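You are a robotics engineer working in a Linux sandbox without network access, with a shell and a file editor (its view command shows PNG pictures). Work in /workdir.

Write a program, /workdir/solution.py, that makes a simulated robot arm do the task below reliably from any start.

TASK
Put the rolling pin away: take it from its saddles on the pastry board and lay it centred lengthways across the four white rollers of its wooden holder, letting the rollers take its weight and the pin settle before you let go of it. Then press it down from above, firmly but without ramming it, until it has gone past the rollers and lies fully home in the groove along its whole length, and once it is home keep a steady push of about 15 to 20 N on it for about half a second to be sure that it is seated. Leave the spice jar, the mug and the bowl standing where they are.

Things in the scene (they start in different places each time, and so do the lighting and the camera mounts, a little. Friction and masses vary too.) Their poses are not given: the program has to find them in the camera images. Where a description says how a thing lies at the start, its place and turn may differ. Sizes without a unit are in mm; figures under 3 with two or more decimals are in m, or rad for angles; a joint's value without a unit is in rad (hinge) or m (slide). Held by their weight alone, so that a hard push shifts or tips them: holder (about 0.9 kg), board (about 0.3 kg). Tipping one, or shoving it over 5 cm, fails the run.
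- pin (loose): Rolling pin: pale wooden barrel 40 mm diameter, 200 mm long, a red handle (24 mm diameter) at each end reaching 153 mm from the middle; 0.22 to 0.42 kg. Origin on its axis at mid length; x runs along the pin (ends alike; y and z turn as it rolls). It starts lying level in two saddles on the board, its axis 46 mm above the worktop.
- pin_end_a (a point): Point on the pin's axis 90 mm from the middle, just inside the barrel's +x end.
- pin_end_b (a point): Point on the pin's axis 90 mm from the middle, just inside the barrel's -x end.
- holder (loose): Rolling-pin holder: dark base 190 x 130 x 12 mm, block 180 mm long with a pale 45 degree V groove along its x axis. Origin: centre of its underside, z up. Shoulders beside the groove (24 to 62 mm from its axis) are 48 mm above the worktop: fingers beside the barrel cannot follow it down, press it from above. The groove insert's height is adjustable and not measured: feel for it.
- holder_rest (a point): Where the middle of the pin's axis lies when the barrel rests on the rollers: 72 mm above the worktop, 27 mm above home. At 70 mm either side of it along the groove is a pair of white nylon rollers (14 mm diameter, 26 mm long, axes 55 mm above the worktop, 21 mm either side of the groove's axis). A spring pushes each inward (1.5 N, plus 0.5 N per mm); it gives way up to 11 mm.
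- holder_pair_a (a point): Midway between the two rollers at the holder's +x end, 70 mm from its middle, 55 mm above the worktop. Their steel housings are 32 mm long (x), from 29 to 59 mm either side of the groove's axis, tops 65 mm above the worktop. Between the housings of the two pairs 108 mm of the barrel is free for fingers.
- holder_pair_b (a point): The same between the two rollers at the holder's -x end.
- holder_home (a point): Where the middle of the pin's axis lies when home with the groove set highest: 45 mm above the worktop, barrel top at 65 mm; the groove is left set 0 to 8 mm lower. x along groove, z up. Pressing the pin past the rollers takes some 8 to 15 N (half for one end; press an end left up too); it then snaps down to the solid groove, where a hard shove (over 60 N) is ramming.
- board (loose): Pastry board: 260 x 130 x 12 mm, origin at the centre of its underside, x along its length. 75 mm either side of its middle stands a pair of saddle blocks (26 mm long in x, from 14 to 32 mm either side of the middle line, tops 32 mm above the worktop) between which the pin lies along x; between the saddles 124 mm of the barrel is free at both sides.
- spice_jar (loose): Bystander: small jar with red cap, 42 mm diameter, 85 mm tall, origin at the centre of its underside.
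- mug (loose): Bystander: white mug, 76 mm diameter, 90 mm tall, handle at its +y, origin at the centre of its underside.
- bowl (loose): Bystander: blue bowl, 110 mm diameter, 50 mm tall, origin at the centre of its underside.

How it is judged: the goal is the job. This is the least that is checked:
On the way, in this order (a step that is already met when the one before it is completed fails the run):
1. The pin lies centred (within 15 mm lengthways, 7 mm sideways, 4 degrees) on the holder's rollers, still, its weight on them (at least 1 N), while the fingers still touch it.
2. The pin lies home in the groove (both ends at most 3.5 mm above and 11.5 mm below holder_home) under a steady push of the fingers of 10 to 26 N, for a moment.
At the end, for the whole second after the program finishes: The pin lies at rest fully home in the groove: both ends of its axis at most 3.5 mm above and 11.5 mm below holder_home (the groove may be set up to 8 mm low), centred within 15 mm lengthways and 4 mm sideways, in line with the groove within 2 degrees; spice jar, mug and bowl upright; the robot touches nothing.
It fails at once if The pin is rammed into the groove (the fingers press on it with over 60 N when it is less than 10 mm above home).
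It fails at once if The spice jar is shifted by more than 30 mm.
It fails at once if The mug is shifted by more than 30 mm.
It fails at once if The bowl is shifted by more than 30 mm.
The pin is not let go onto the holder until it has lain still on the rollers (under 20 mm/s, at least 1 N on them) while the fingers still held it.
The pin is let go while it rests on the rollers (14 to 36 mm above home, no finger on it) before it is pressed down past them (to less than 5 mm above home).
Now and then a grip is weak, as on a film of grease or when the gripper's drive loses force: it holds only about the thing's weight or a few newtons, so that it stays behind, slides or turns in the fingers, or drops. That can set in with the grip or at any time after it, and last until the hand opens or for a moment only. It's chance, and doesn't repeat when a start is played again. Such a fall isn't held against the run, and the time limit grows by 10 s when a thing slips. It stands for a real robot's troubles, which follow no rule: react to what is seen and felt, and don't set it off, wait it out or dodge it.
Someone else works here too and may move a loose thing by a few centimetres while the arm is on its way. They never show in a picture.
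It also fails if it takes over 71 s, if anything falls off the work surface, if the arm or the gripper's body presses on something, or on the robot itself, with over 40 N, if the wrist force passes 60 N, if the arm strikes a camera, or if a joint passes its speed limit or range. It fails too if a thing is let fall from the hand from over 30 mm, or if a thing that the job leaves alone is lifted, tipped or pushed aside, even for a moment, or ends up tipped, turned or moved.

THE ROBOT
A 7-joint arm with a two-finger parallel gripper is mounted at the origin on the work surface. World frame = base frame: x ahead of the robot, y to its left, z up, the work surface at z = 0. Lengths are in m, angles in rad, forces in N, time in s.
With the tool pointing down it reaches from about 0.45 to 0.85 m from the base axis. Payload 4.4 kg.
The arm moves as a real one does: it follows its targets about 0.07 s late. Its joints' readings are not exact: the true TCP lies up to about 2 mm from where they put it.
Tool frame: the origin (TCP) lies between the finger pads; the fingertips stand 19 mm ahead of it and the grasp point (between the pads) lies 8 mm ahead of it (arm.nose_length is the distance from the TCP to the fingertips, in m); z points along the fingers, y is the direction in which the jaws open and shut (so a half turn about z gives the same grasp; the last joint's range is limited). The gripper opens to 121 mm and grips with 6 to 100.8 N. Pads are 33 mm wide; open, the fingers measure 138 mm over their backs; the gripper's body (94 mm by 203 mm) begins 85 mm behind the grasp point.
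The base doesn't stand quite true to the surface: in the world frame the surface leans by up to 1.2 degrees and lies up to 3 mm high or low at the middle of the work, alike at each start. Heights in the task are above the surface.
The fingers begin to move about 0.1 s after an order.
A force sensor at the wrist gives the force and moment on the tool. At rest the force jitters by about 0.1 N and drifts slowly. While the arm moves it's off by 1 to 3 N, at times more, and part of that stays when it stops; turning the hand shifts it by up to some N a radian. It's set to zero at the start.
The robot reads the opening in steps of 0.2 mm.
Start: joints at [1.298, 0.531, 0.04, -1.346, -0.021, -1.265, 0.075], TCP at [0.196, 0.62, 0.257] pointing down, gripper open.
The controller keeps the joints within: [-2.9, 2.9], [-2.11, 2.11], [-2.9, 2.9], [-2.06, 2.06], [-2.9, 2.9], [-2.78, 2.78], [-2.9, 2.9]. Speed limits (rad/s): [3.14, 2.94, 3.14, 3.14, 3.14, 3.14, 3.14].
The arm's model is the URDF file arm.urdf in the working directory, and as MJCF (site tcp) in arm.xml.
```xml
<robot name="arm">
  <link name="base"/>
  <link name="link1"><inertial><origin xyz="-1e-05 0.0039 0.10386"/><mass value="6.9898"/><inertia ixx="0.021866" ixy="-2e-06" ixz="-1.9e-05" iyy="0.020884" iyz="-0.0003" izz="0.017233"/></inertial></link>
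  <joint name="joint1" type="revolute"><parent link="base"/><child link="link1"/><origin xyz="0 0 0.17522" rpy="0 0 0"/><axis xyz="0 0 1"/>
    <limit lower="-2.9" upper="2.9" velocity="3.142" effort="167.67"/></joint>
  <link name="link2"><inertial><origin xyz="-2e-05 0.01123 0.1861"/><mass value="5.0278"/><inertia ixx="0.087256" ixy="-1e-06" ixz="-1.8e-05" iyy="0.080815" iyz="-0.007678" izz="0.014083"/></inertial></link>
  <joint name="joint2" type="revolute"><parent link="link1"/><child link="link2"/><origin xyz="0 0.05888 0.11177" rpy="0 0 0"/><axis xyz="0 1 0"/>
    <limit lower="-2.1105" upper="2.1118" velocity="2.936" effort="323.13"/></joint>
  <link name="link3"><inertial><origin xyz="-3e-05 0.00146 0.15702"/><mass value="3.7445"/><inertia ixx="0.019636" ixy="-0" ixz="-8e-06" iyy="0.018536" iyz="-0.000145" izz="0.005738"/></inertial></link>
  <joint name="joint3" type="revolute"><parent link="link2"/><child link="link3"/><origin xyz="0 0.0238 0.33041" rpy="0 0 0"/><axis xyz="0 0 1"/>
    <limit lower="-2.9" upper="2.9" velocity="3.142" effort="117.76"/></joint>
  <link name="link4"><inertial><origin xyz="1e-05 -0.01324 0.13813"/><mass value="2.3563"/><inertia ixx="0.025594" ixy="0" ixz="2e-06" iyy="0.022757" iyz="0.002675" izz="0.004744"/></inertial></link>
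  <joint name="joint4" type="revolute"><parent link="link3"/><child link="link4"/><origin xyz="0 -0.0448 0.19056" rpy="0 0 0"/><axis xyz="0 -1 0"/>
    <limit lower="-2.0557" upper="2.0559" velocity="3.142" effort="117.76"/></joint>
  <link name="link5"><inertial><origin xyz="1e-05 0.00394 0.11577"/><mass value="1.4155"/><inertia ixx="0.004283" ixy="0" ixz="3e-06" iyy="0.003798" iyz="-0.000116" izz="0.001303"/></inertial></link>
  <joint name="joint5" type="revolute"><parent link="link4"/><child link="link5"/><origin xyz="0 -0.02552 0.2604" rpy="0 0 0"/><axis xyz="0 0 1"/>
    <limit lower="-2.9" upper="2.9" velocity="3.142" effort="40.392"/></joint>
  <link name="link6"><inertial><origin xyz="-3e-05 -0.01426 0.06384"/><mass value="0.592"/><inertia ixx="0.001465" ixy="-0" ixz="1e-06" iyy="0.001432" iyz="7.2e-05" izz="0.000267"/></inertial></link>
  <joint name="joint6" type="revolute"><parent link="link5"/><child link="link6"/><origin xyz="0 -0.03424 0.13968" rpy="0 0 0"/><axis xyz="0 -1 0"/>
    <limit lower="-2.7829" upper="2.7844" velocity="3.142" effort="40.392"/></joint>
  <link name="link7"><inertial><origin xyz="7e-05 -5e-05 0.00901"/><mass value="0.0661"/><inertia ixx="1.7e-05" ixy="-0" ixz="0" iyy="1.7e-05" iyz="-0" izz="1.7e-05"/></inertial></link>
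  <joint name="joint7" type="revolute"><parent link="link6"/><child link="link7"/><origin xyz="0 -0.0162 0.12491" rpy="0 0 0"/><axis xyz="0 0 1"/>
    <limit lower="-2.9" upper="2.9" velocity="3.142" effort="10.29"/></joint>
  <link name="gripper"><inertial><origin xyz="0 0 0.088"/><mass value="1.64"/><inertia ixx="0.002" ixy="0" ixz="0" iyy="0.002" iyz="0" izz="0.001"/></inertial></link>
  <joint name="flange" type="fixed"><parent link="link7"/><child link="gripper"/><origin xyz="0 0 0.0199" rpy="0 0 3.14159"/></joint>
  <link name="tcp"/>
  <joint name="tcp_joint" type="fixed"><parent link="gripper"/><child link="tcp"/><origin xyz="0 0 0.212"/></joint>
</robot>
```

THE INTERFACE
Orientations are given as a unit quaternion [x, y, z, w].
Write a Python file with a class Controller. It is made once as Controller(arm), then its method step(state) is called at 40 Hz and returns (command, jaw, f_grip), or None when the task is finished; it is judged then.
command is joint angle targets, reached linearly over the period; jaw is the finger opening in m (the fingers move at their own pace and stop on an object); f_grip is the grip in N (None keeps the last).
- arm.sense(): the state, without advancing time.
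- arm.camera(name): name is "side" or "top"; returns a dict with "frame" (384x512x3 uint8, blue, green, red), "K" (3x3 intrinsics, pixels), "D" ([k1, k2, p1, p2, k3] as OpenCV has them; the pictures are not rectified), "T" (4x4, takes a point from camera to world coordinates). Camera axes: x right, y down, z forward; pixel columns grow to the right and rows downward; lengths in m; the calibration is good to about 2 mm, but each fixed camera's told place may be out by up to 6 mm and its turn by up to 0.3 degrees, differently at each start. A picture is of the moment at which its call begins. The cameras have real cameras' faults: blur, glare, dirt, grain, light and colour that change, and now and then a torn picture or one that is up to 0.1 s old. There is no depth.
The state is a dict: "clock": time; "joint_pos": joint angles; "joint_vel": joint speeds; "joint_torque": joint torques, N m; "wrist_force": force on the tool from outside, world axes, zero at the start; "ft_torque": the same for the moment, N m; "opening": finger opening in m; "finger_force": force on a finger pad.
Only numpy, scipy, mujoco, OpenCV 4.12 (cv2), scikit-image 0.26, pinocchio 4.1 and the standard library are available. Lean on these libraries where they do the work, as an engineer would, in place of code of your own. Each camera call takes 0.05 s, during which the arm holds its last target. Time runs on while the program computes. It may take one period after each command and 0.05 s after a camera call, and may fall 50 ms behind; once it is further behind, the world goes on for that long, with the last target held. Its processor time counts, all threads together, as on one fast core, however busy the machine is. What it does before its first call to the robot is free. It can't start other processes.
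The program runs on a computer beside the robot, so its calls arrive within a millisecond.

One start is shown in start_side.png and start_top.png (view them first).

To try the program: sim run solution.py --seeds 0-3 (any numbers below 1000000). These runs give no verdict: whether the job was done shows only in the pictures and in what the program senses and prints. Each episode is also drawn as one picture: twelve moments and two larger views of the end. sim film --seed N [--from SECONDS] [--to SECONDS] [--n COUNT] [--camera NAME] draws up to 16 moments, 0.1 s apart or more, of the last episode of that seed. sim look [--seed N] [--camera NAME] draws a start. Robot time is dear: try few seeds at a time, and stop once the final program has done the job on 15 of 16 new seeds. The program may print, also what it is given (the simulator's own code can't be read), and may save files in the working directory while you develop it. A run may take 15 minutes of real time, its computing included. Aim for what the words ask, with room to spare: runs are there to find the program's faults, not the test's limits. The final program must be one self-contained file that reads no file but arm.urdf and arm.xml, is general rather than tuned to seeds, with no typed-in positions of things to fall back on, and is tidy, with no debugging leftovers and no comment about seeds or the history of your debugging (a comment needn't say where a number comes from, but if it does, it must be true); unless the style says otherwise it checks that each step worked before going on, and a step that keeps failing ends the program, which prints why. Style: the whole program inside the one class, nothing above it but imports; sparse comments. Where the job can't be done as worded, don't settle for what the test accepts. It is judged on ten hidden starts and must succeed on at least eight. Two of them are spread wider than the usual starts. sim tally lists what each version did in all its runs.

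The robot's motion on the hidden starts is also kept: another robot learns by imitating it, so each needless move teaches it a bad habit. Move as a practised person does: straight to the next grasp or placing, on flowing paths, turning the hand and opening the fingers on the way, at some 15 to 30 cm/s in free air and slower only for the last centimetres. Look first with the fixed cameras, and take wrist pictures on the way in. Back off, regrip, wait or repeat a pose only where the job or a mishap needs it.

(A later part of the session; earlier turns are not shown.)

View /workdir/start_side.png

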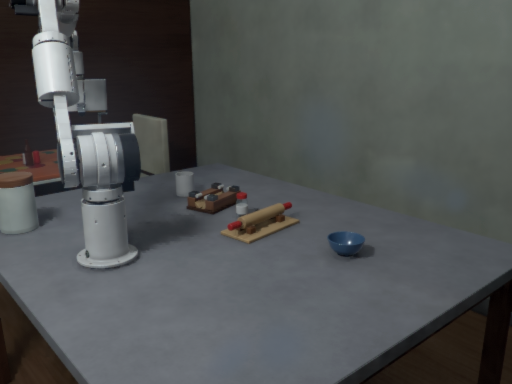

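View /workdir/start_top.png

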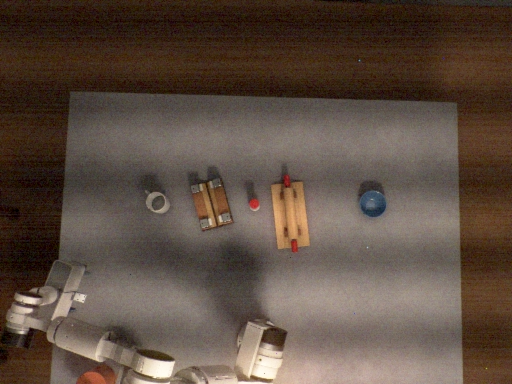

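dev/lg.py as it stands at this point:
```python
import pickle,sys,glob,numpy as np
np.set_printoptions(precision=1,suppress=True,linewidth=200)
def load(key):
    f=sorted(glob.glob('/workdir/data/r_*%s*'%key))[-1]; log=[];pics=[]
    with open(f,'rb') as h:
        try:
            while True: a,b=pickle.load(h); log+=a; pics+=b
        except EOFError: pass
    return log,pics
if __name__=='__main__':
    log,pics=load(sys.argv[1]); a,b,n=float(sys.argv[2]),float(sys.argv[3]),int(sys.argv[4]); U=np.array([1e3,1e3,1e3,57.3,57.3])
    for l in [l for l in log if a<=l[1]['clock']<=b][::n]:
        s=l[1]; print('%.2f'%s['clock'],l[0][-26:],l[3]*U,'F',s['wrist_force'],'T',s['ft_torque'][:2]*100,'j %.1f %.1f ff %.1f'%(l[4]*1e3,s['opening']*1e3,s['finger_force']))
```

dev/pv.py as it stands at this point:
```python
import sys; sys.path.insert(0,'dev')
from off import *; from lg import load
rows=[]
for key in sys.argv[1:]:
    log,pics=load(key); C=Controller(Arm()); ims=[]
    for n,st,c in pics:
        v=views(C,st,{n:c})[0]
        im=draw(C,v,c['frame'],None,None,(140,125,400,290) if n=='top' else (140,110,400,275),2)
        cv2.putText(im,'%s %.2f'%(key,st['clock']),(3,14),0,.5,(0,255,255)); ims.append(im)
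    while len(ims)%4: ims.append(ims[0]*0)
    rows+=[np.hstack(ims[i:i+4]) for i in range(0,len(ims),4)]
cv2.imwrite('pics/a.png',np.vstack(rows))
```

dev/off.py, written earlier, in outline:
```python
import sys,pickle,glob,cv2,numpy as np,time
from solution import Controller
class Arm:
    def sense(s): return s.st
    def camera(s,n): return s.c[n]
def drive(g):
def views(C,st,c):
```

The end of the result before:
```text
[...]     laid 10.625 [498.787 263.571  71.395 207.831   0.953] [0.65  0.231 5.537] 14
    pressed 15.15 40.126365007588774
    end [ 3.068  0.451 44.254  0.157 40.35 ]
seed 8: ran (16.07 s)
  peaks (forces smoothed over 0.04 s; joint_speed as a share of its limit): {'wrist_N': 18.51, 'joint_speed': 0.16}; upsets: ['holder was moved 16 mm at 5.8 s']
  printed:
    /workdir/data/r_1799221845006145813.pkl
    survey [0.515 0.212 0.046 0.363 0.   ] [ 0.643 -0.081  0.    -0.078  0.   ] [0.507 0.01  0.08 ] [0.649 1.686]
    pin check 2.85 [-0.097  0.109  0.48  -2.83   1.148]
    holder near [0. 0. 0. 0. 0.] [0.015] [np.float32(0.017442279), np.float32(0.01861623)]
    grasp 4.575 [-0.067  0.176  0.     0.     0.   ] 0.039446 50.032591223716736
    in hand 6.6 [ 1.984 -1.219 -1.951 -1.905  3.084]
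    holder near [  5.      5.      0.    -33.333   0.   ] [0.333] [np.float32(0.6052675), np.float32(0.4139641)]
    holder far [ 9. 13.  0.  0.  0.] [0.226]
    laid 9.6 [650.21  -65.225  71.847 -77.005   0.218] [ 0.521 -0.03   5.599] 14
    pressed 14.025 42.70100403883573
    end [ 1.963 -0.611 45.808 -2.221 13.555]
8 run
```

```bash
cd /workdir; python dev/lg.py 337428216 5.3 6.5 1;python dev/lg.py 337428216 9.6 11.8 2; python dev/pv.py 337428216 320139264
```

View /workdir/pics/a.png

```text
5.30 pick/close_on_pin/glide [ 532.3 -274.7   44.5   14.    -0.1] F [-0.4 -0.1 -0.3] T [1.  0.3] j 70.8 76.5 ff 0.0
5.33 pick/close_on_pin/glide [ 532.5 -274.8   44.7   14.    -0.1] F [-0.7 -0.1  0.3] T [0.2 0.1] j 69.5 74.5 ff 0.0
5.35 pick/close_on_pin/glide [ 532.7 -274.9   45.    14.    -0.1] F [-0.4 -0.3 -0.1] T [-0.3 -0.2] j 68.2 73.6 ff 0.0
5.38 pick/close_on_pin/glide [ 532.9 -275.    45.2   14.    -0.1] F [-0.5 -0.1 -0.5] T [ 0.2 -0.1] j 67.0 72.8 ff 0.0
5.40 pick/close_on_pin/glide [ 533.  -275.1   45.5   14.    -0. ] F [-0.4 -0.3 -0. ] T [ 0.  -0.2] j 65.7 72.6 ff 0.0
5.42 pick/close_on_pin/glide [ 533.1 -275.2   45.7   14.    -0. ] F [-0.3 -0.1 -0.2] T [-0.1 -0.5] j 64.5 71.9 ff 0.0
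5.45 pick/close_on_pin/glide [ 533.3 -275.2   46.    14.     0. ] F [-0.3 -0.1  0. ] T [ 0.4 -0.9] j 63.2 70.9 ff 0.0
5.47 pick/close_on_pin/glide [ 533.3 -275.1   46.1   14.     0. ] F [-0.5 -0.   0.1] T [ 0.5 -0.2] j 62.0 69.7 ff 0.0
5.50 pick/close_on_pin/glide [ 533.4 -275.2   46.2   14.     0. ] F [-0.3 -0.2  0.2] T [ 0.4 -0.1] j 60.7 68.7 ff 0.0
5.53 pick/close_on_pin/glide [ 533.3 -275.2   46.2   14.     0. ] F [-0.2 -0.1  0.2] T [0.6 0.4] j 59.5 67.5 ff 0.0
5.55 pick/close_on_pin/glide [ 533.4 -275.3   46.3   14.     0. ] F [ 0.2 -0.7  0. ] T [-13.6  -6.7] j 58.2 66.3 ff 0.3
5.58 pick/close_on_pin/glide [ 533.4 -275.4   46.3   14.1    0. ] F [ 0.1 -0.9 -0.3] T [-18.1  -8.3] j 57.0 65.1 ff 0.5
5.60 pick/close_on_pin/glide [ 533.4 -275.5   46.3   14.1    0. ] F [-0.3 -0.8 -0.4] T [-21.1  -7.1] j 55.7 63.9 ff 0.5
5.62 pick/close_on_pin/glide [ 533.4 -275.6   46.3   14.     0. ] F [-0.5 -0.7 -0.2] T [-19.   -2.6] j 54.5 62.4 ff 0.5
5.65 pick/close_on_pin/glide [ 533.5 -275.7   46.3   14.     0. ] F [-0.  -1.1 -0.2] T [-25.5  -9.3] j 53.2 61.2 ff 0.6
5.67 pick/close_on_pin/glide [ 533.5 -275.8   46.3   14.     0. ] F [-0.1 -0.9  0.3] T [-26.6  -7.6] j 52.0 60.0 ff 0.6
5.70 pick/close_on_pin/glide [ 533.5 -275.9   46.2   14.     0. ] F [-0.1 -1.1  0.3] T [-26.7  -9.3] j 50.7 58.8 ff 0.6
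5.72 pick/close_on_pin/glide [ 533.5 -276.1   46.2   14.     0. ] F [-0.2 -1.   0.7] T [-27.4 -11.6] j 49.5 57.6 ff 0.6
5.75 pick/close_on_pin/glide [ 533.5 -276.2   46.2   14.     0. ] F [ 0.1 -0.5  0.7] T [-28.4 -13.1] j 48.2 56.4 ff 0.7
5.78 pick/close_on_pin/glide [ 533.5 -276.4   46.1   14.     0. ] F [-0.2 -0.8  0.9] T [-28.9 -15. ] j 47.0 55.2 ff 0.7
5.80 pick/close_on_pin/glide [ 533.5 -276.6   46.1   14.     0. ] F [ 0.1 -1.2  1. ] T [-30.7 -15.3] j 45.7 53.7 ff 0.7
5.83 pick/close_on_pin/glide [ 533.4 -276.7   46.1   14.     0. ] F [-0.  -1.4  1.1] T [-30.3 -12.5] j 44.5 52.5 ff 0.7
5.85 pick/close_on_pin/glide [ 533.4 -276.8   46.    14.     0. ] F [-0.3 -0.8  0.7] T [-25.6  -9.3] j 43.2 51.3 ff 0.6
5.88 pick/close_on_pin/glide [ 533.4 -277.    46.    14.     0. ] F [-0.5 -0.9  0.5] T [-21.8  -7.1] j 42.0 50.1 ff 0.6
5.90 pick/close_on_pin/glide [ 533.5 -277.3   46.1   14.     0. ] F [-0.4 -0.8  0.2] T [-23.5  -6. ] j 40.7 48.9 ff 0.6
5.92 pick/close_on_pin/glide [ 533.5 -277.4   46.2   14.     0. ] F [-0.5 -0.7 -0.3] T [-21.8  -6.2] j 39.5 47.7 ff 0.5
5.95 pick/close_on_pin/glide [ 533.6 -277.7   46.2   14.     0. ] F [-0.5 -0.8 -0.3] T [-23.1  -6.5] j 38.2 46.2 ff 0.5
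5.97 pick/close_on_pin/glide [ 533.6 -277.7   46.2   14.     0. ] F [-0.6 -0.9  0. ] T [-22.9  -7.1] j 37.0 45.0 ff 0.5
6.00 pick/close_on_pin/glide [ 533.7 -277.9   46.2   14.     0. ] F [-0.8 -1.2  0.2] T [-21.6  -5.6] j 35.7 43.8 ff 0.5
6.03 pick/close_on_pin/glide [ 533.7 -277.9   46.2   14.     0. ] F [-0.5 -0.8 -0.1] T [-20.3  -5.9] j 34.5 42.6 ff 0.5
6.05 pick/close_on_pin/glide [ 533.7 -278.    46.2   14.     0. ] F [-0.3 -0.6  0.1] T [-18.3  -4.9] j 0.0 41.4 ff 0.5
6.08 pick/close_on_pin/glide [ 533.8 -278.1   46.2   14.     0. ] F [-0.4 -0.9  0.3] T [-18.4  -4.3] j 0.0 40.2 ff 0.5
6.10 lay/travel/finish [ 533.8 -278.1   46.2   14.     0. ] F [-0.5 -0.5  0.7] T [-15.3  -0.9] j 0.0 39.4 ff 50.0
6.12 lay/travel/finish [ 533.8 -278.1   46.2   14.     0. ] F [-0.4 -0.4  1. ] T [-13.    2.7] j 0.0 39.4 ff 50.0
6.15 lay/travel/finish [ 533.8 -278.1   46.2   14.     0. ] F [-0.7 -0.3  1.8] T [-8.8  5.1] j 0.0 39.4 ff 50.0
6.17 lay/travel/finish [ 533.8 -278.1   46.2   14.     0. ] F [-0.9 -0.3  2.3] T [-8.6  4.5] j 0.0 39.4 ff 50.0
6.20 lay/travel/finish [ 533.8 -278.1   46.2   14.    -0. ] F [-0.5 -0.2  2.6] T [-10.8  -1.8] j 0.0 39.4 ff 50.0
6.22 lay/travel/finish [ 533.8 -278.1   46.2   14.    -0. ] F [ 0.1 -0.6 -0. ] T [-21.9 -12.7] j 0.0 39.4 ff 50.0
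6.25 lay/travel/finish [ 533.7 -278.    46.4   14.    -0. ] F [ 0.2 -0.6 -2.6] T [-21.3 -14.5] j 0.0 39.4 ff 50.0
6.28 lay/travel/finish [ 533.5 -277.8   46.7   14.    -0.1] F [-0.  -0.5 -3.6] T [-9.7 -7.7] j 0.0 39.4 ff 50.0
6.30 lay/travel/finish [ 533.2 -277.5   47.5   14.    -0.1] F [-0.  -0.1 -5.2] T [ 0.3 -0.2] j 0.0 39.4 ff 50.0
6.33 lay/travel/finish [ 532.8 -277.3   48.6   14.    -0.2] F [-0.9  0.1 -5.6] T [2.8 3.9] j 0.0 39.4 ff 50.0
6.35 lay/travel/finish [ 532.5 -277.    50.3   14.    -0.2] F [-1.1  0.1 -5.9] T [4.3 4.6] j 0.0 39.4 ff 50.0
6.38 lay/travel/finish [ 532.3 -276.8   52.7   14.1   -0.2] F [-1.4  0.9 -5.6] T [3.1 3.9] j 0.0 39.4 ff 50.0
6.40 lay/travel/finish [ 532.3 -276.8   55.6   14.1   -0.2] F [-0.4  1.4 -4.7] T [3.  2.7] j 0.0 39.4 ff 50.0
6.42 lay/travel/finish [ 532.4 -276.9   59.2   14.1   -0.2] F [ 0.7  1.  -4.7] T [2.5 1.9] j 0.0 39.4 ff 50.0
6.45 lay/travel/finish [ 532.5 -277.    63.4   14.1   -0.2] F [ 0.4 -0.2 -5.7] T [-0.2  0.8] j 0.0 39.4 ff 50.0
6.47 lay/travel/finish [ 532.7 -277.1   68.    14.1   -0.2] F [ 0.3 -0.6 -5.5] T [-1.4  0.7] j 0.0 39.4 ff 50.0
6.50 lay/travel/finish [ 532.9 -277.2   72.9   14.    -0.2] F [ 0.2 -1.  -5. ] T [-1.1 -1.9] j 0.0 39.4 ff 50.0
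9.60 ower_on_rollers/sink/glide [459.4 234.8  87.2  -3.6  -0.1] F [-0.5  0.4 -3.1] T [-1.8  1.2] j 0.0 39.4 ff 50.0
9.65 ower_on_rollers/sink/glide [459.5 234.9  86.8  -3.6  -0. ] F [-0.3 -0.1 -3.1] T [-0.5  0.5] j 0.0 39.4 ff 50.0
9.70 ower_on_rollers/sink/glide [459.6 235.1  86.3  -3.6   0. ] F [-0.2  0.1 -2.7] T [-0.   0.6] j 0.0 39.4 ff 50.0
9.75 lay/lower_on_rollers/glide [459.7 235.1  85.7  -3.5   0. ] F [-0.3  0.1 -2.5] T [0.3 0.2] j 0.0 39.4 ff 50.0
9.80 lay/lower_on_rollers/glide [459.7 235.2  85.   -3.5   0. ] F [-0.6 -0.2 -2.3] T [-0.3  0.8] j 0.0 39.4 ff 50.0
9.85 lay/lower_on_rollers/glide [459.6 235.2  84.1  -3.5   0. ] F [-0.6 -0.1 -2.8] T [-1.4 -0.1] j 0.0 39.4 ff 50.0
9.90 lay/lower_on_rollers/glide [459.5 235.2  83.2  -3.5   0. ] F [-0.6 -0.2 -3.3] T [-1.4  1.8] j 0.0 39.4 ff 50.0
9.95 lay/lower_on_rollers/glide [459.4 235.2  82.3  -3.5   0. ] F [-0.7  0.  -3.4] T [-0.   0.6] j 0.0 39.4 ff 50.0
10.00 lay/lower_on_rollers/glide [459.4 235.3  81.5  -3.5   0. ] F [-0.2  0.2 -3.4] T [-0.3  1.4] j 0.0 39.4 ff 50.0
10.05 lay/lower_on_rollers/glide [459.3 235.3  80.6  -3.5   0. ] F [ 0.1  0.3 -2.7] T [0.1 1.5] j 0.0 39.4 ff 50.0
10.10 lay/lower_on_rollers/glide [459.3 235.4  79.8  -3.5   0. ] F [-0.   0.1 -3.3] T [-0.6  1. ] j 0.0 39.4 ff 50.0
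10.15 lay/lower_on_rollers/glide [459.3 235.3  79.   -3.5   0. ] F [-0.2 -1.   2.7] T [-26.8  22.5] j 0.0 39.4 ff 50.0
10.20 lay/lower_on_rollers/glide [459.3 235.   78.5  -3.4  -0. ] F [-0.7 -3.6  8. ] T [-79.7  32.2] j 0.0 39.4 ff 50.0
10.25 lay/lower_on_rollers/glide [459.3 234.9  78.4  -3.4   0. ] F [-0.4 -3.4  7.7] T [-76.6  20.3] j 0.0 39.4 ff 50.0
10.30 lay/lower_on_rollers/glide [459.3 234.6  78.3  -3.4   0. ] F [ 0.3 -3.4  6.9] T [-73.4  10.2] j 0.0 39.4 ff 50.0
10.35 lay/lower_on_rollers/glide [459.2 234.1  78.2  -3.4   0. ] F [ 0.3 -2.9  3.9] T [-59.3   1.3] j 0.0 39.4 ff 50.0
10.40 lay/lower_on_rollers/glide [459.  233.4  78.   -3.4   0. ] F [ 0.  -0.4 -1.2] T [-13.6  14.2] j 0.0 39.4 ff 50.0
10.45 lay/lower_on_rollers/glide [458.7 232.8  77.9  -3.4  -0. ] F [-0.4 -0.4 -1.9] T [-11.7   6.8] j 0.0 39.4 ff 50.0
10.50 lay/lower_on_rollers/glide [458.6 232.5  77.7  -3.4  -0. ] F [-0.5 -0.5 -2.4] T [-11.3  10.7] j 0.0 39.4 ff 50.0
10.55 lay/lower_on_rollers/glide [458.7 232.4  77.4  -3.4   0. ] F [-0.5 -0.9 -1. ] T [-19.5  25.1] j 0.0 39.4 ff 50.0
10.60 lay/lower_on_rollers/glide [458.8 232.3  77.   -3.4   0. ] F [-0.3 -2.7  3.2] T [-61.3  30.9] j 0.0 39.4 ff 50.0
10.65 lay/lower_on_rollers/glide [458.8 232.   76.5  -3.4   0. ] F [-0.7 -3.1  3.6] T [-76.4  24.4] j 0.0 39.4 ff 50.0
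10.70 lay/lower_on_rollers/glide [458.8 231.5  76.2  -3.4  -0. ] F [-0.8 -2.8  2.4] T [-61.1  24.2] j 0.0 39.4 ff 50.0
10.75 lay/lower_on_rollers/glide [458.8 230.8  76.   -3.4  -0. ] F [-0.3 -1.  -0.4] T [-31.7  25.9] j 0.0 39.4 ff 50.0
10.80 lay/lower_on_rollers/glide [458.8 230.2  75.7  -3.5  -0. ] F [-0.9 -0.8 -1.3] T [-25.8  18.4] j 0.0 39.4 ff 50.0
10.85 lay/lower_on_rollers/glide [458.8 229.7  75.5  -3.5  -0. ] F [-0.8 -0.6 -1.5] T [-22.6  18. ] j 0.0 39.4 ff 50.0
10.90 lay/lower_on_rollers/glide [458.8 229.6  75.3  -3.5   0. ] F [-0.5 -1.1 -0.6] T [-30.5  24.5] j 0.0 39.4 ff 50.0
10.95 lay/lower_on_rollers/glide [458.9 229.5  74.9  -3.5   0. ] F [-0.3 -1.2  0.1] T [-37.4  28.1] j 0.0 39.4 ff 50.0
11.00 lay/lower_on_rollers/glide [458.9 229.5  74.4  -3.5   0. ] F [-0.5 -2.6  0.7] T [-55.8  24.8] j 0.0 39.4 ff 50.0
11.05 lay/lower_on_rollers/glide [458.8 229.2  74.   -3.5   0. ] F [-0.7 -1.6 -0.1] T [-45.7  19.2] j 0.0 39.4 ff 50.0
11.10 lay/lower_on_rollers/glide [458.9 228.8  73.6  -3.5   0. ] F [-0.5 -1.3 -0.8] T [-32.8  20. ] j 0.0 39.4 ff 50.0
11.15 lay/lower_on_rollers/glide [458.8 228.4  73.3  -3.5   0. ] F [-0.4 -1.4 -1.4] T [-34.3  20.1] j 0.0 39.4 ff 50.0
11.20 lay/lower_on_rollers/glide [458.8 228.1  72.9  -3.5   0. ] F [-0.5 -1.4 -0.7] T [-35.7  20.3] j 0.0 39.4 ff 50.0
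11.25 lay/lower_on_rollers/glide [458.8 227.9  72.4  -3.5   0. ] F [-0.6 -0.9  0.8] T [-27.7  15.1] j 0.0 39.4 ff 50.0
11.30 lay/lower_on_rollers/glide [459.  227.9  72.   -3.5   0. ] F [-1.6  0.2  3.9] T [-2.1 29.8] j 0.0 39.4 ff 50.0
11.35 lay/lower_on_rollers/glide [459.1 227.9  71.8  -3.5   0. ] F [-0.9  0.   4. ] T [-3.5 24.5] j 0.0 39.4 ff 50.0
11.40 lay/lower_on_rollers/glide [459.1 227.9  71.8  -3.5   0. ] F [-0.9 -0.1  4.4] T [-5.7 20.6] j 0.0 39.4 ff 50.0
11.45 lay/lower_on_rollers/glide [459.1 228.   71.8  -3.5   0. ] F [-0.9 -0.1  4.4] T [-4.8 20.7] j 0.0 39.4 ff 50.0
11.50 lay/lower_on_rollers/glide [459.  227.9  71.8  -3.5   0. ] F [-1.1 -0.1  4.4] T [-5.3 22.6] j 0.0 39.4 ff 50.0
11.55 lay/lower_on_rollers/glide [459.  227.9  71.8  -3.5   0. ] F [-1.  -0.   4.7] T [-4.9 25.1] j 0.0 39.4 ff 50.0
11.60 lay [459.1 227.9  71.8  -3.5   0. ] F [-1.2 -0.   4.8] T [-4.4 26.6] j 56.0 39.4 ff 50.0
11.65 lay [459.1 227.9  71.8  -3.5   0. ] F [-0.8 -0.1  4.6] T [-3.9 17.7] j 56.0 39.4 ff 50.0
11.70 lay [459.  227.9  71.8  -3.5   0. ] F [-0.6 -0.3  3.2] T [-4.3 10.7] j 56.0 39.4 ff 50.0
11.75 lay [459.  227.9  71.8  -3.5   0. ] F [-0.2  0.1  0.2] T [-0.2  1.5] j 56.0 43.1 ff 0.0
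11.80 press_home/finish [458.8 227.8  71.7  -3.5   0. ] F [-0.4  0.1 -0. ] T [-0.5  1.2] j 56.0 49.6 ff 0.0
```

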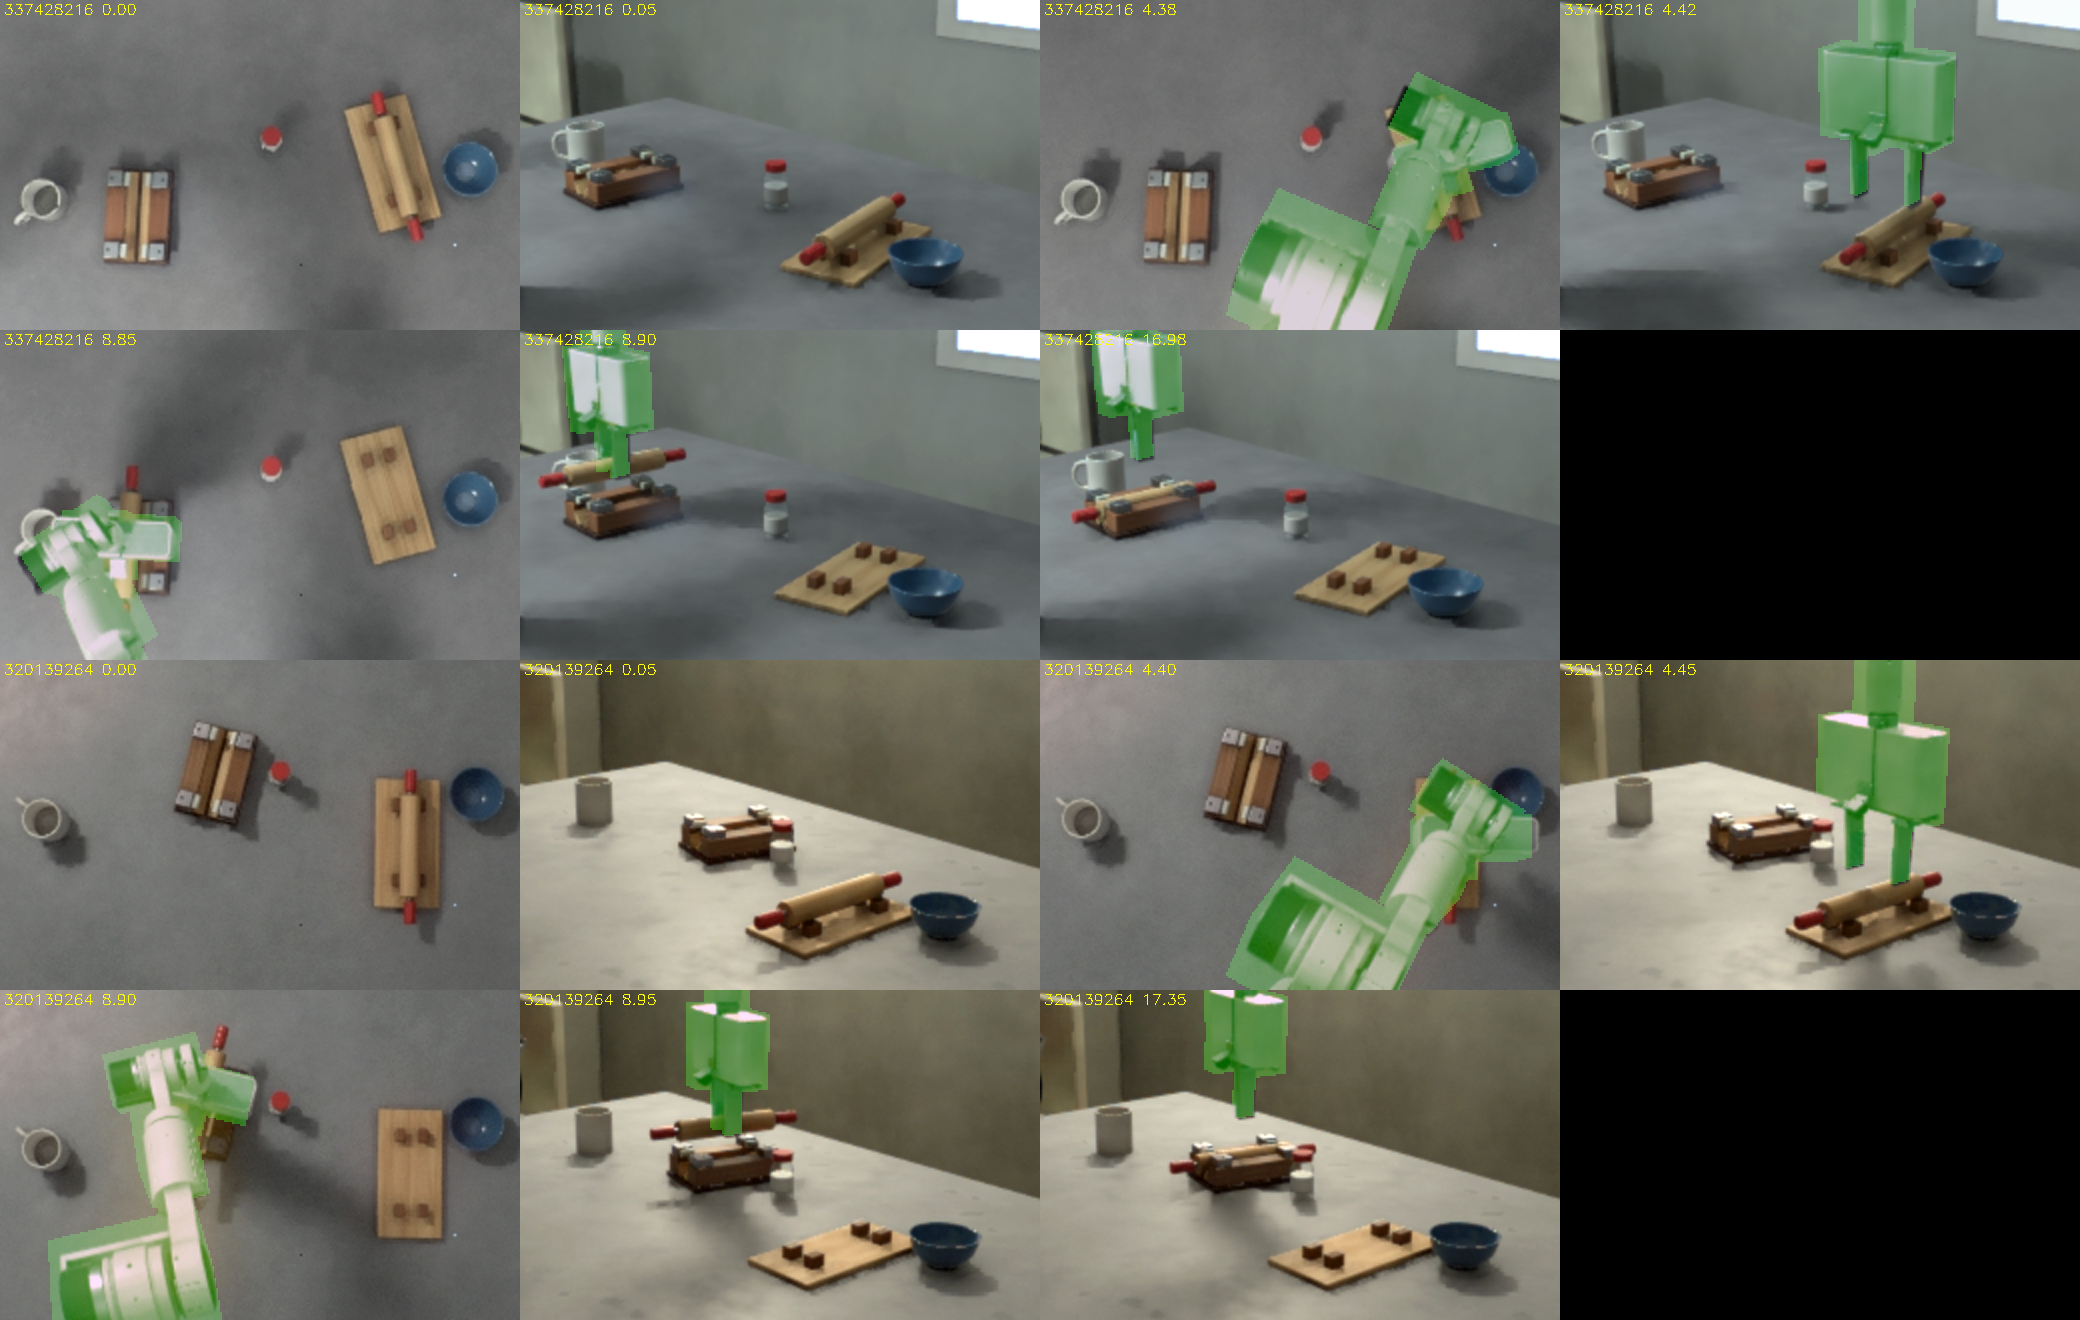

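```bash
cd /workdir; cat > dev/dbg.py <<'E'
import sys; sys.path.insert(0,'dev')
from off import *; from lg import load
for key in sys.argv[1:]:
    log,pics=load(key); C=Controller(Arm())
    V=lambda i:views(C,pics[i][1],{pics[i][0]:pics[i][2]})[0]
    top,side=V(0),V(1); pin=C.find_pin(top); C.align_side(side,pin); h=drive(C.find_holder(top)); print(key,pin*U,h*U,C.side_shift)
    seen=C.facing(side,h); pts=C.points[seen]; m=C.faces[seen][:,None]==np.unique(C.faces[seen]); m=(m/np.sqrt(m.sum(0))).astype(np.float32)
    px=C.project(side,pts@C.axes(h).T+h[:3]); S=np.array([(a,b) for a in np.arange(-4,4,.25) for b in np.arange(-4,4,.25)])
    col=np.array([C.sample(mp,px+S[:,None]) for mp in side['maps']]); c=((col**2).sum(2)-((col@m)**2).sum(2)); print(' holder shift',S[c.sum(0).argmin()],S[c[0].argmin()],S[c[1].argmin()])
    for i in (4,5):
        v=V(i); C.state=pics[i][1]; hand=C.measured_hand(); marks=C.handle_pixels(v,hand)
        print(' ',pics[i][0],hand*U,[ (s[0]-marks[np.linalg.norm(marks-s[0],axis=1).argmin()]) for s in C.red_spots(v,np.vstack([marks-22,marks+22]))])
E
python dev/dbg.py 337428216 339303198 320139264 292351504 371846594 227756266 822482812 006145813; python dev/lg.py 337428216 8.5 9.2 1
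```

```text
337428216 [ 533.1 -275.    46.    14.     0. ] [444.5 240.5   0.   -3.5   0. ] [5.7 1.9]
 holder shift [-1.2  0. ] [-1.2  0. ] [-1.2  0. ]
  top [445.  237.2 109.9  -3.5  -0.1] [array([-3.,  1.])]
  side [444.3 236.6 106.6  -3.5  -0.2] [array([-4.5, -0.8]), array([-3.9, -0.7])]
339303198 [482.8 265.   46.    5.    0. ] [ 581.  -147.5    0.   -16.2    0. ] [-2.  -1.4]
 holder shift [-0.8 -0.2] [-1.  -0.2] [-0.8 -0.2]
  top [ 580.5 -147.3  109.1  -16.2   -0.1] []
  side [ 580.  -146.5  106.2  -16.1   -0.2] [array([-0.5, -1.6]), array([-0.4, -2.2]), array([  5.9, -10.7])]
320139264 [ 489.5 -298.2   46.    -0.1    0. ] [631.5  90.5   0.  -12.5   0. ] [-1.   0.5]
 holder shift [0.5 0.5] [-3.2  1. ] [ 0.8 -3.5]
  top [619.1 115.3 109.2 -12.5  -0.1] [array([ 1.2, -0.2])]
  side [618.4 115.  106.3 -12.5  -0.2] [array([1.4, 0.9]), array([1.5, 1.3]), array([-1.3, 20.4])]
292351504 [536.6 290.2  46.   -5.2   0. ] [ 603.5 -203.     0.   -12.2    0. ] [-0.1  0.2]
 holder shift [0.5 0. ] [0.  0.2] [ 0.8 -0.2]
  top [ 603.1 -203.2  110.2  -12.3   -0.1] []
  side [ 602.6 -202.3  106.7  -12.2   -0.2] [array([-10.6, -13.4]), array([0.1, 0.3]), array([0.3, 0.9])]
371846594 [ 519.  -268.5   46.   -23.2    0. ] [520.5 167.5   0.  -17.1   0. ] [-0.  -1.4]
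 holder shift [-1.  0.] [-0.8  0.2] [-1.  -0.2]
  top [520.1 168.3 110.6 -17.   -0.1] [array([ 0. , -0.3])]
  side [519.5 167.2 106.9 -17.1  -0.2] [array([-0.1, -0.1]), array([ 0.1, -0.2])]
227756266 [509.6 152.6  46.   12.7   0. ] [ 587.  -172.5    0.    -5.9    0. ] [-0.2 -1.7]
 holder shift [-0.5 -0.8] [-0.8  0. ] [-0.2 -1. ]
  top [ 586.6 -171.7  109.6   -5.8   -0.1] []
  side [ 586.1 -170.9  106.5   -5.8   -0.2] [array([ 0.6, -0.1]), array([ 1.1, -0.3]), array([  2.3, -14.8])]
822482812 [ 545.2 -223.3   46.   -38.2    0. ] [498.  261.    0.   11.9   0. ] [-3.2 -0.3]
 holder shift [0.8 0. ] [0.2 0.5] [0.8 0. ]
  top [497.7 260.7 108.9  12.   -0.1] [array([0.5, 0.9])]
  side [497.3 259.7 106.1  11.9  -0.2] [array([0.1, 0.4]), array([1. , 0.3])]
006145813 [515.4 212.5  46.   20.8   0. ] [643.  -81.    0.   -4.5   0. ] [0.6 1.7]
 holder shift [ 0.2 -0.2] [0.  0.2] [ 0.5 -0.5]
  top [642.6 -80.5 109.4  -4.5  -0.1] []
  side [642.  -79.7 106.4  -4.4  -0.2] [array([ 0.6, -0.1]), array([-15.6,   3. ]), array([ 1.5, -0.4])]
8.50 lay/travel/finish [452.4 208.3 136.3  -2.5   0.1] F [-0.4  1.4 -3.8] T [15.4  5.9] j 0.0 39.4 ff 50.0
8.53 lay/travel/finish [451.2 213.5 136.3  -2.6   0.1] F [-1.4  1.5 -3.5] T [16.8  6.7] j 0.0 39.4 ff 50.0
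8.55 lay/travel/finish [450.1 218.1 136.   -2.7   0.1] F [-1.3  2.5 -2.7] T [16.9  7.2] j 0.0 39.4 ff 50.0
8.57 lay/travel/finish [449.1 222.3 135.6  -2.9   0.1] F [ 0.6  2.5 -2.9] T [24.4 -1.8] j 0.0 39.4 ff 50.0
8.60 lay/travel/finish [448.1 225.8 135.   -3.    0.1] F [-1.7  3.  -2.7] T [18.   9.2] j 0.0 39.4 ff 50.0
8.62 lay/travel/finish [447.2 228.9 133.9  -3.    0.1] F [-0.6  2.4 -2. ] T [18.   9.8] j 0.0 39.4 ff 50.0
8.65 lay/travel/finish [446.7 231.6 132.3  -3.1   0.1] F [-2.5  1.3 -2.2] T [ 9.5 21.7] j 0.0 39.4 ff 50.0
8.68 lay/travel/finish [446.6 233.9 130.4  -3.2   0.1] F [-1.5  1.4 -2.6] T [16.7  8.7] j 0.0 39.4 ff 50.0
8.70 lay/travel/finish [446.6 235.7 127.9  -3.3   0.2] F [-0.3  1.6 -2.5] T [20.   0.5] j 0.0 39.4 ff 50.0
8.72 lay/travel/finish [446.6 237.  125.   -3.3   0.2] F [ 0.   1.5 -2.6] T [20.1 -2.9] j 0.0 39.4 ff 50.0
8.75 lay/travel/finish [446.5 237.7 121.8  -3.3   0.2] F [ 0.5  1.4 -2.7] T [17.4 -2.4] j 0.0 39.4 ff 50.0
8.78 lay/travel/finish [446.2 238.  118.5  -3.4   0.2] F [ 0.1  0.9 -3.6] T [13.3 -1.3] j 0.0 39.4 ff 50.0
8.80 lay/travel/finish [445.8 237.9 115.3  -3.4   0.1] F [-0.1  0.2 -4.3] T [8.7 0.5] j 0.0 39.4 ff 50.0
8.82 lay/travel/finish [445.4 237.6 112.3  -3.5   0. ] F [ 0.4 -1.2 -4.7] T [-3.9 -2.9] j 0.0 39.4 ff 50.0
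8.85 lay [445.  237.2 109.9  -3.5  -0.1] F [-0.3 -0.4 -4.8] T [3.5 3.7] j 0.0 39.4 ff 50.0
8.97 /track_holder/descend_cost [444.4 236.4 105.9  -3.5  -0.2] F [-0.5  0.  -3.4] T [ 0.8 -2.9] j 0.0 39.4 ff 50.0
9.00 /track_holder/descend_cost [444.6 236.4 106.1  -3.5  -0.2] F [-0.8 -0.3 -3.4] T [-3.   5.5] j 0.0 39.4 ff 50.0
9.03 lay/finish [444.8 236.5 106.3  -3.5  -0.1] F [-0.3 -0.1 -3.4] T [ 0.9 -0.8] j 0.0 39.4 ff 50.0
9.05 lay/finish [444.9 236.6 106.4  -3.5  -0.1] F [ 0.1 -0.  -3.4] T [-0.5 -1.8] j 0.0 39.4 ff 50.0
9.07 lay/finish [445.1 236.6 106.5  -3.5  -0.1] F [-0.4 -0.1 -3.3] T [ 0.4 -1. ] j 0.0 39.4 ff 50.0
9.10 lay/finish [445.2 236.7 106.6  -3.5  -0. ] F [-0.5  0.1 -3.1] T [ 1.1 -0.1] j 0.0 39.4 ff 50.0
9.12 ower_on_rollers/sink/glide [445.3 236.7 106.7  -3.5  -0. ] F [-1.7  0.  -3.2] T [-2.4 13.7] j 0.0 39.4 ff 50.0
9.15 ower_on_rollers/sink/glide [445.8 236.8 106.9  -3.5  -0. ] F [-1.7  0.  -3.3] T [-2.5 19.6] j 0.0 39.4 ff 50.0
9.18 ower_on_rollers/sink/glide [446.6 236.9 107.1  -3.5   0. ] F [-1.6  0.3 -2.9] T [ 1.1 19.1] j 0.0 39.4 ff 50.0
9.20 ower_on_rollers/sink/glide [448.1 236.9 107.2  -3.5   0.1] F [-1.5  0.5 -1.8] T [ 0.5 19.8] j 0.0 39.4 ff 50.0
```

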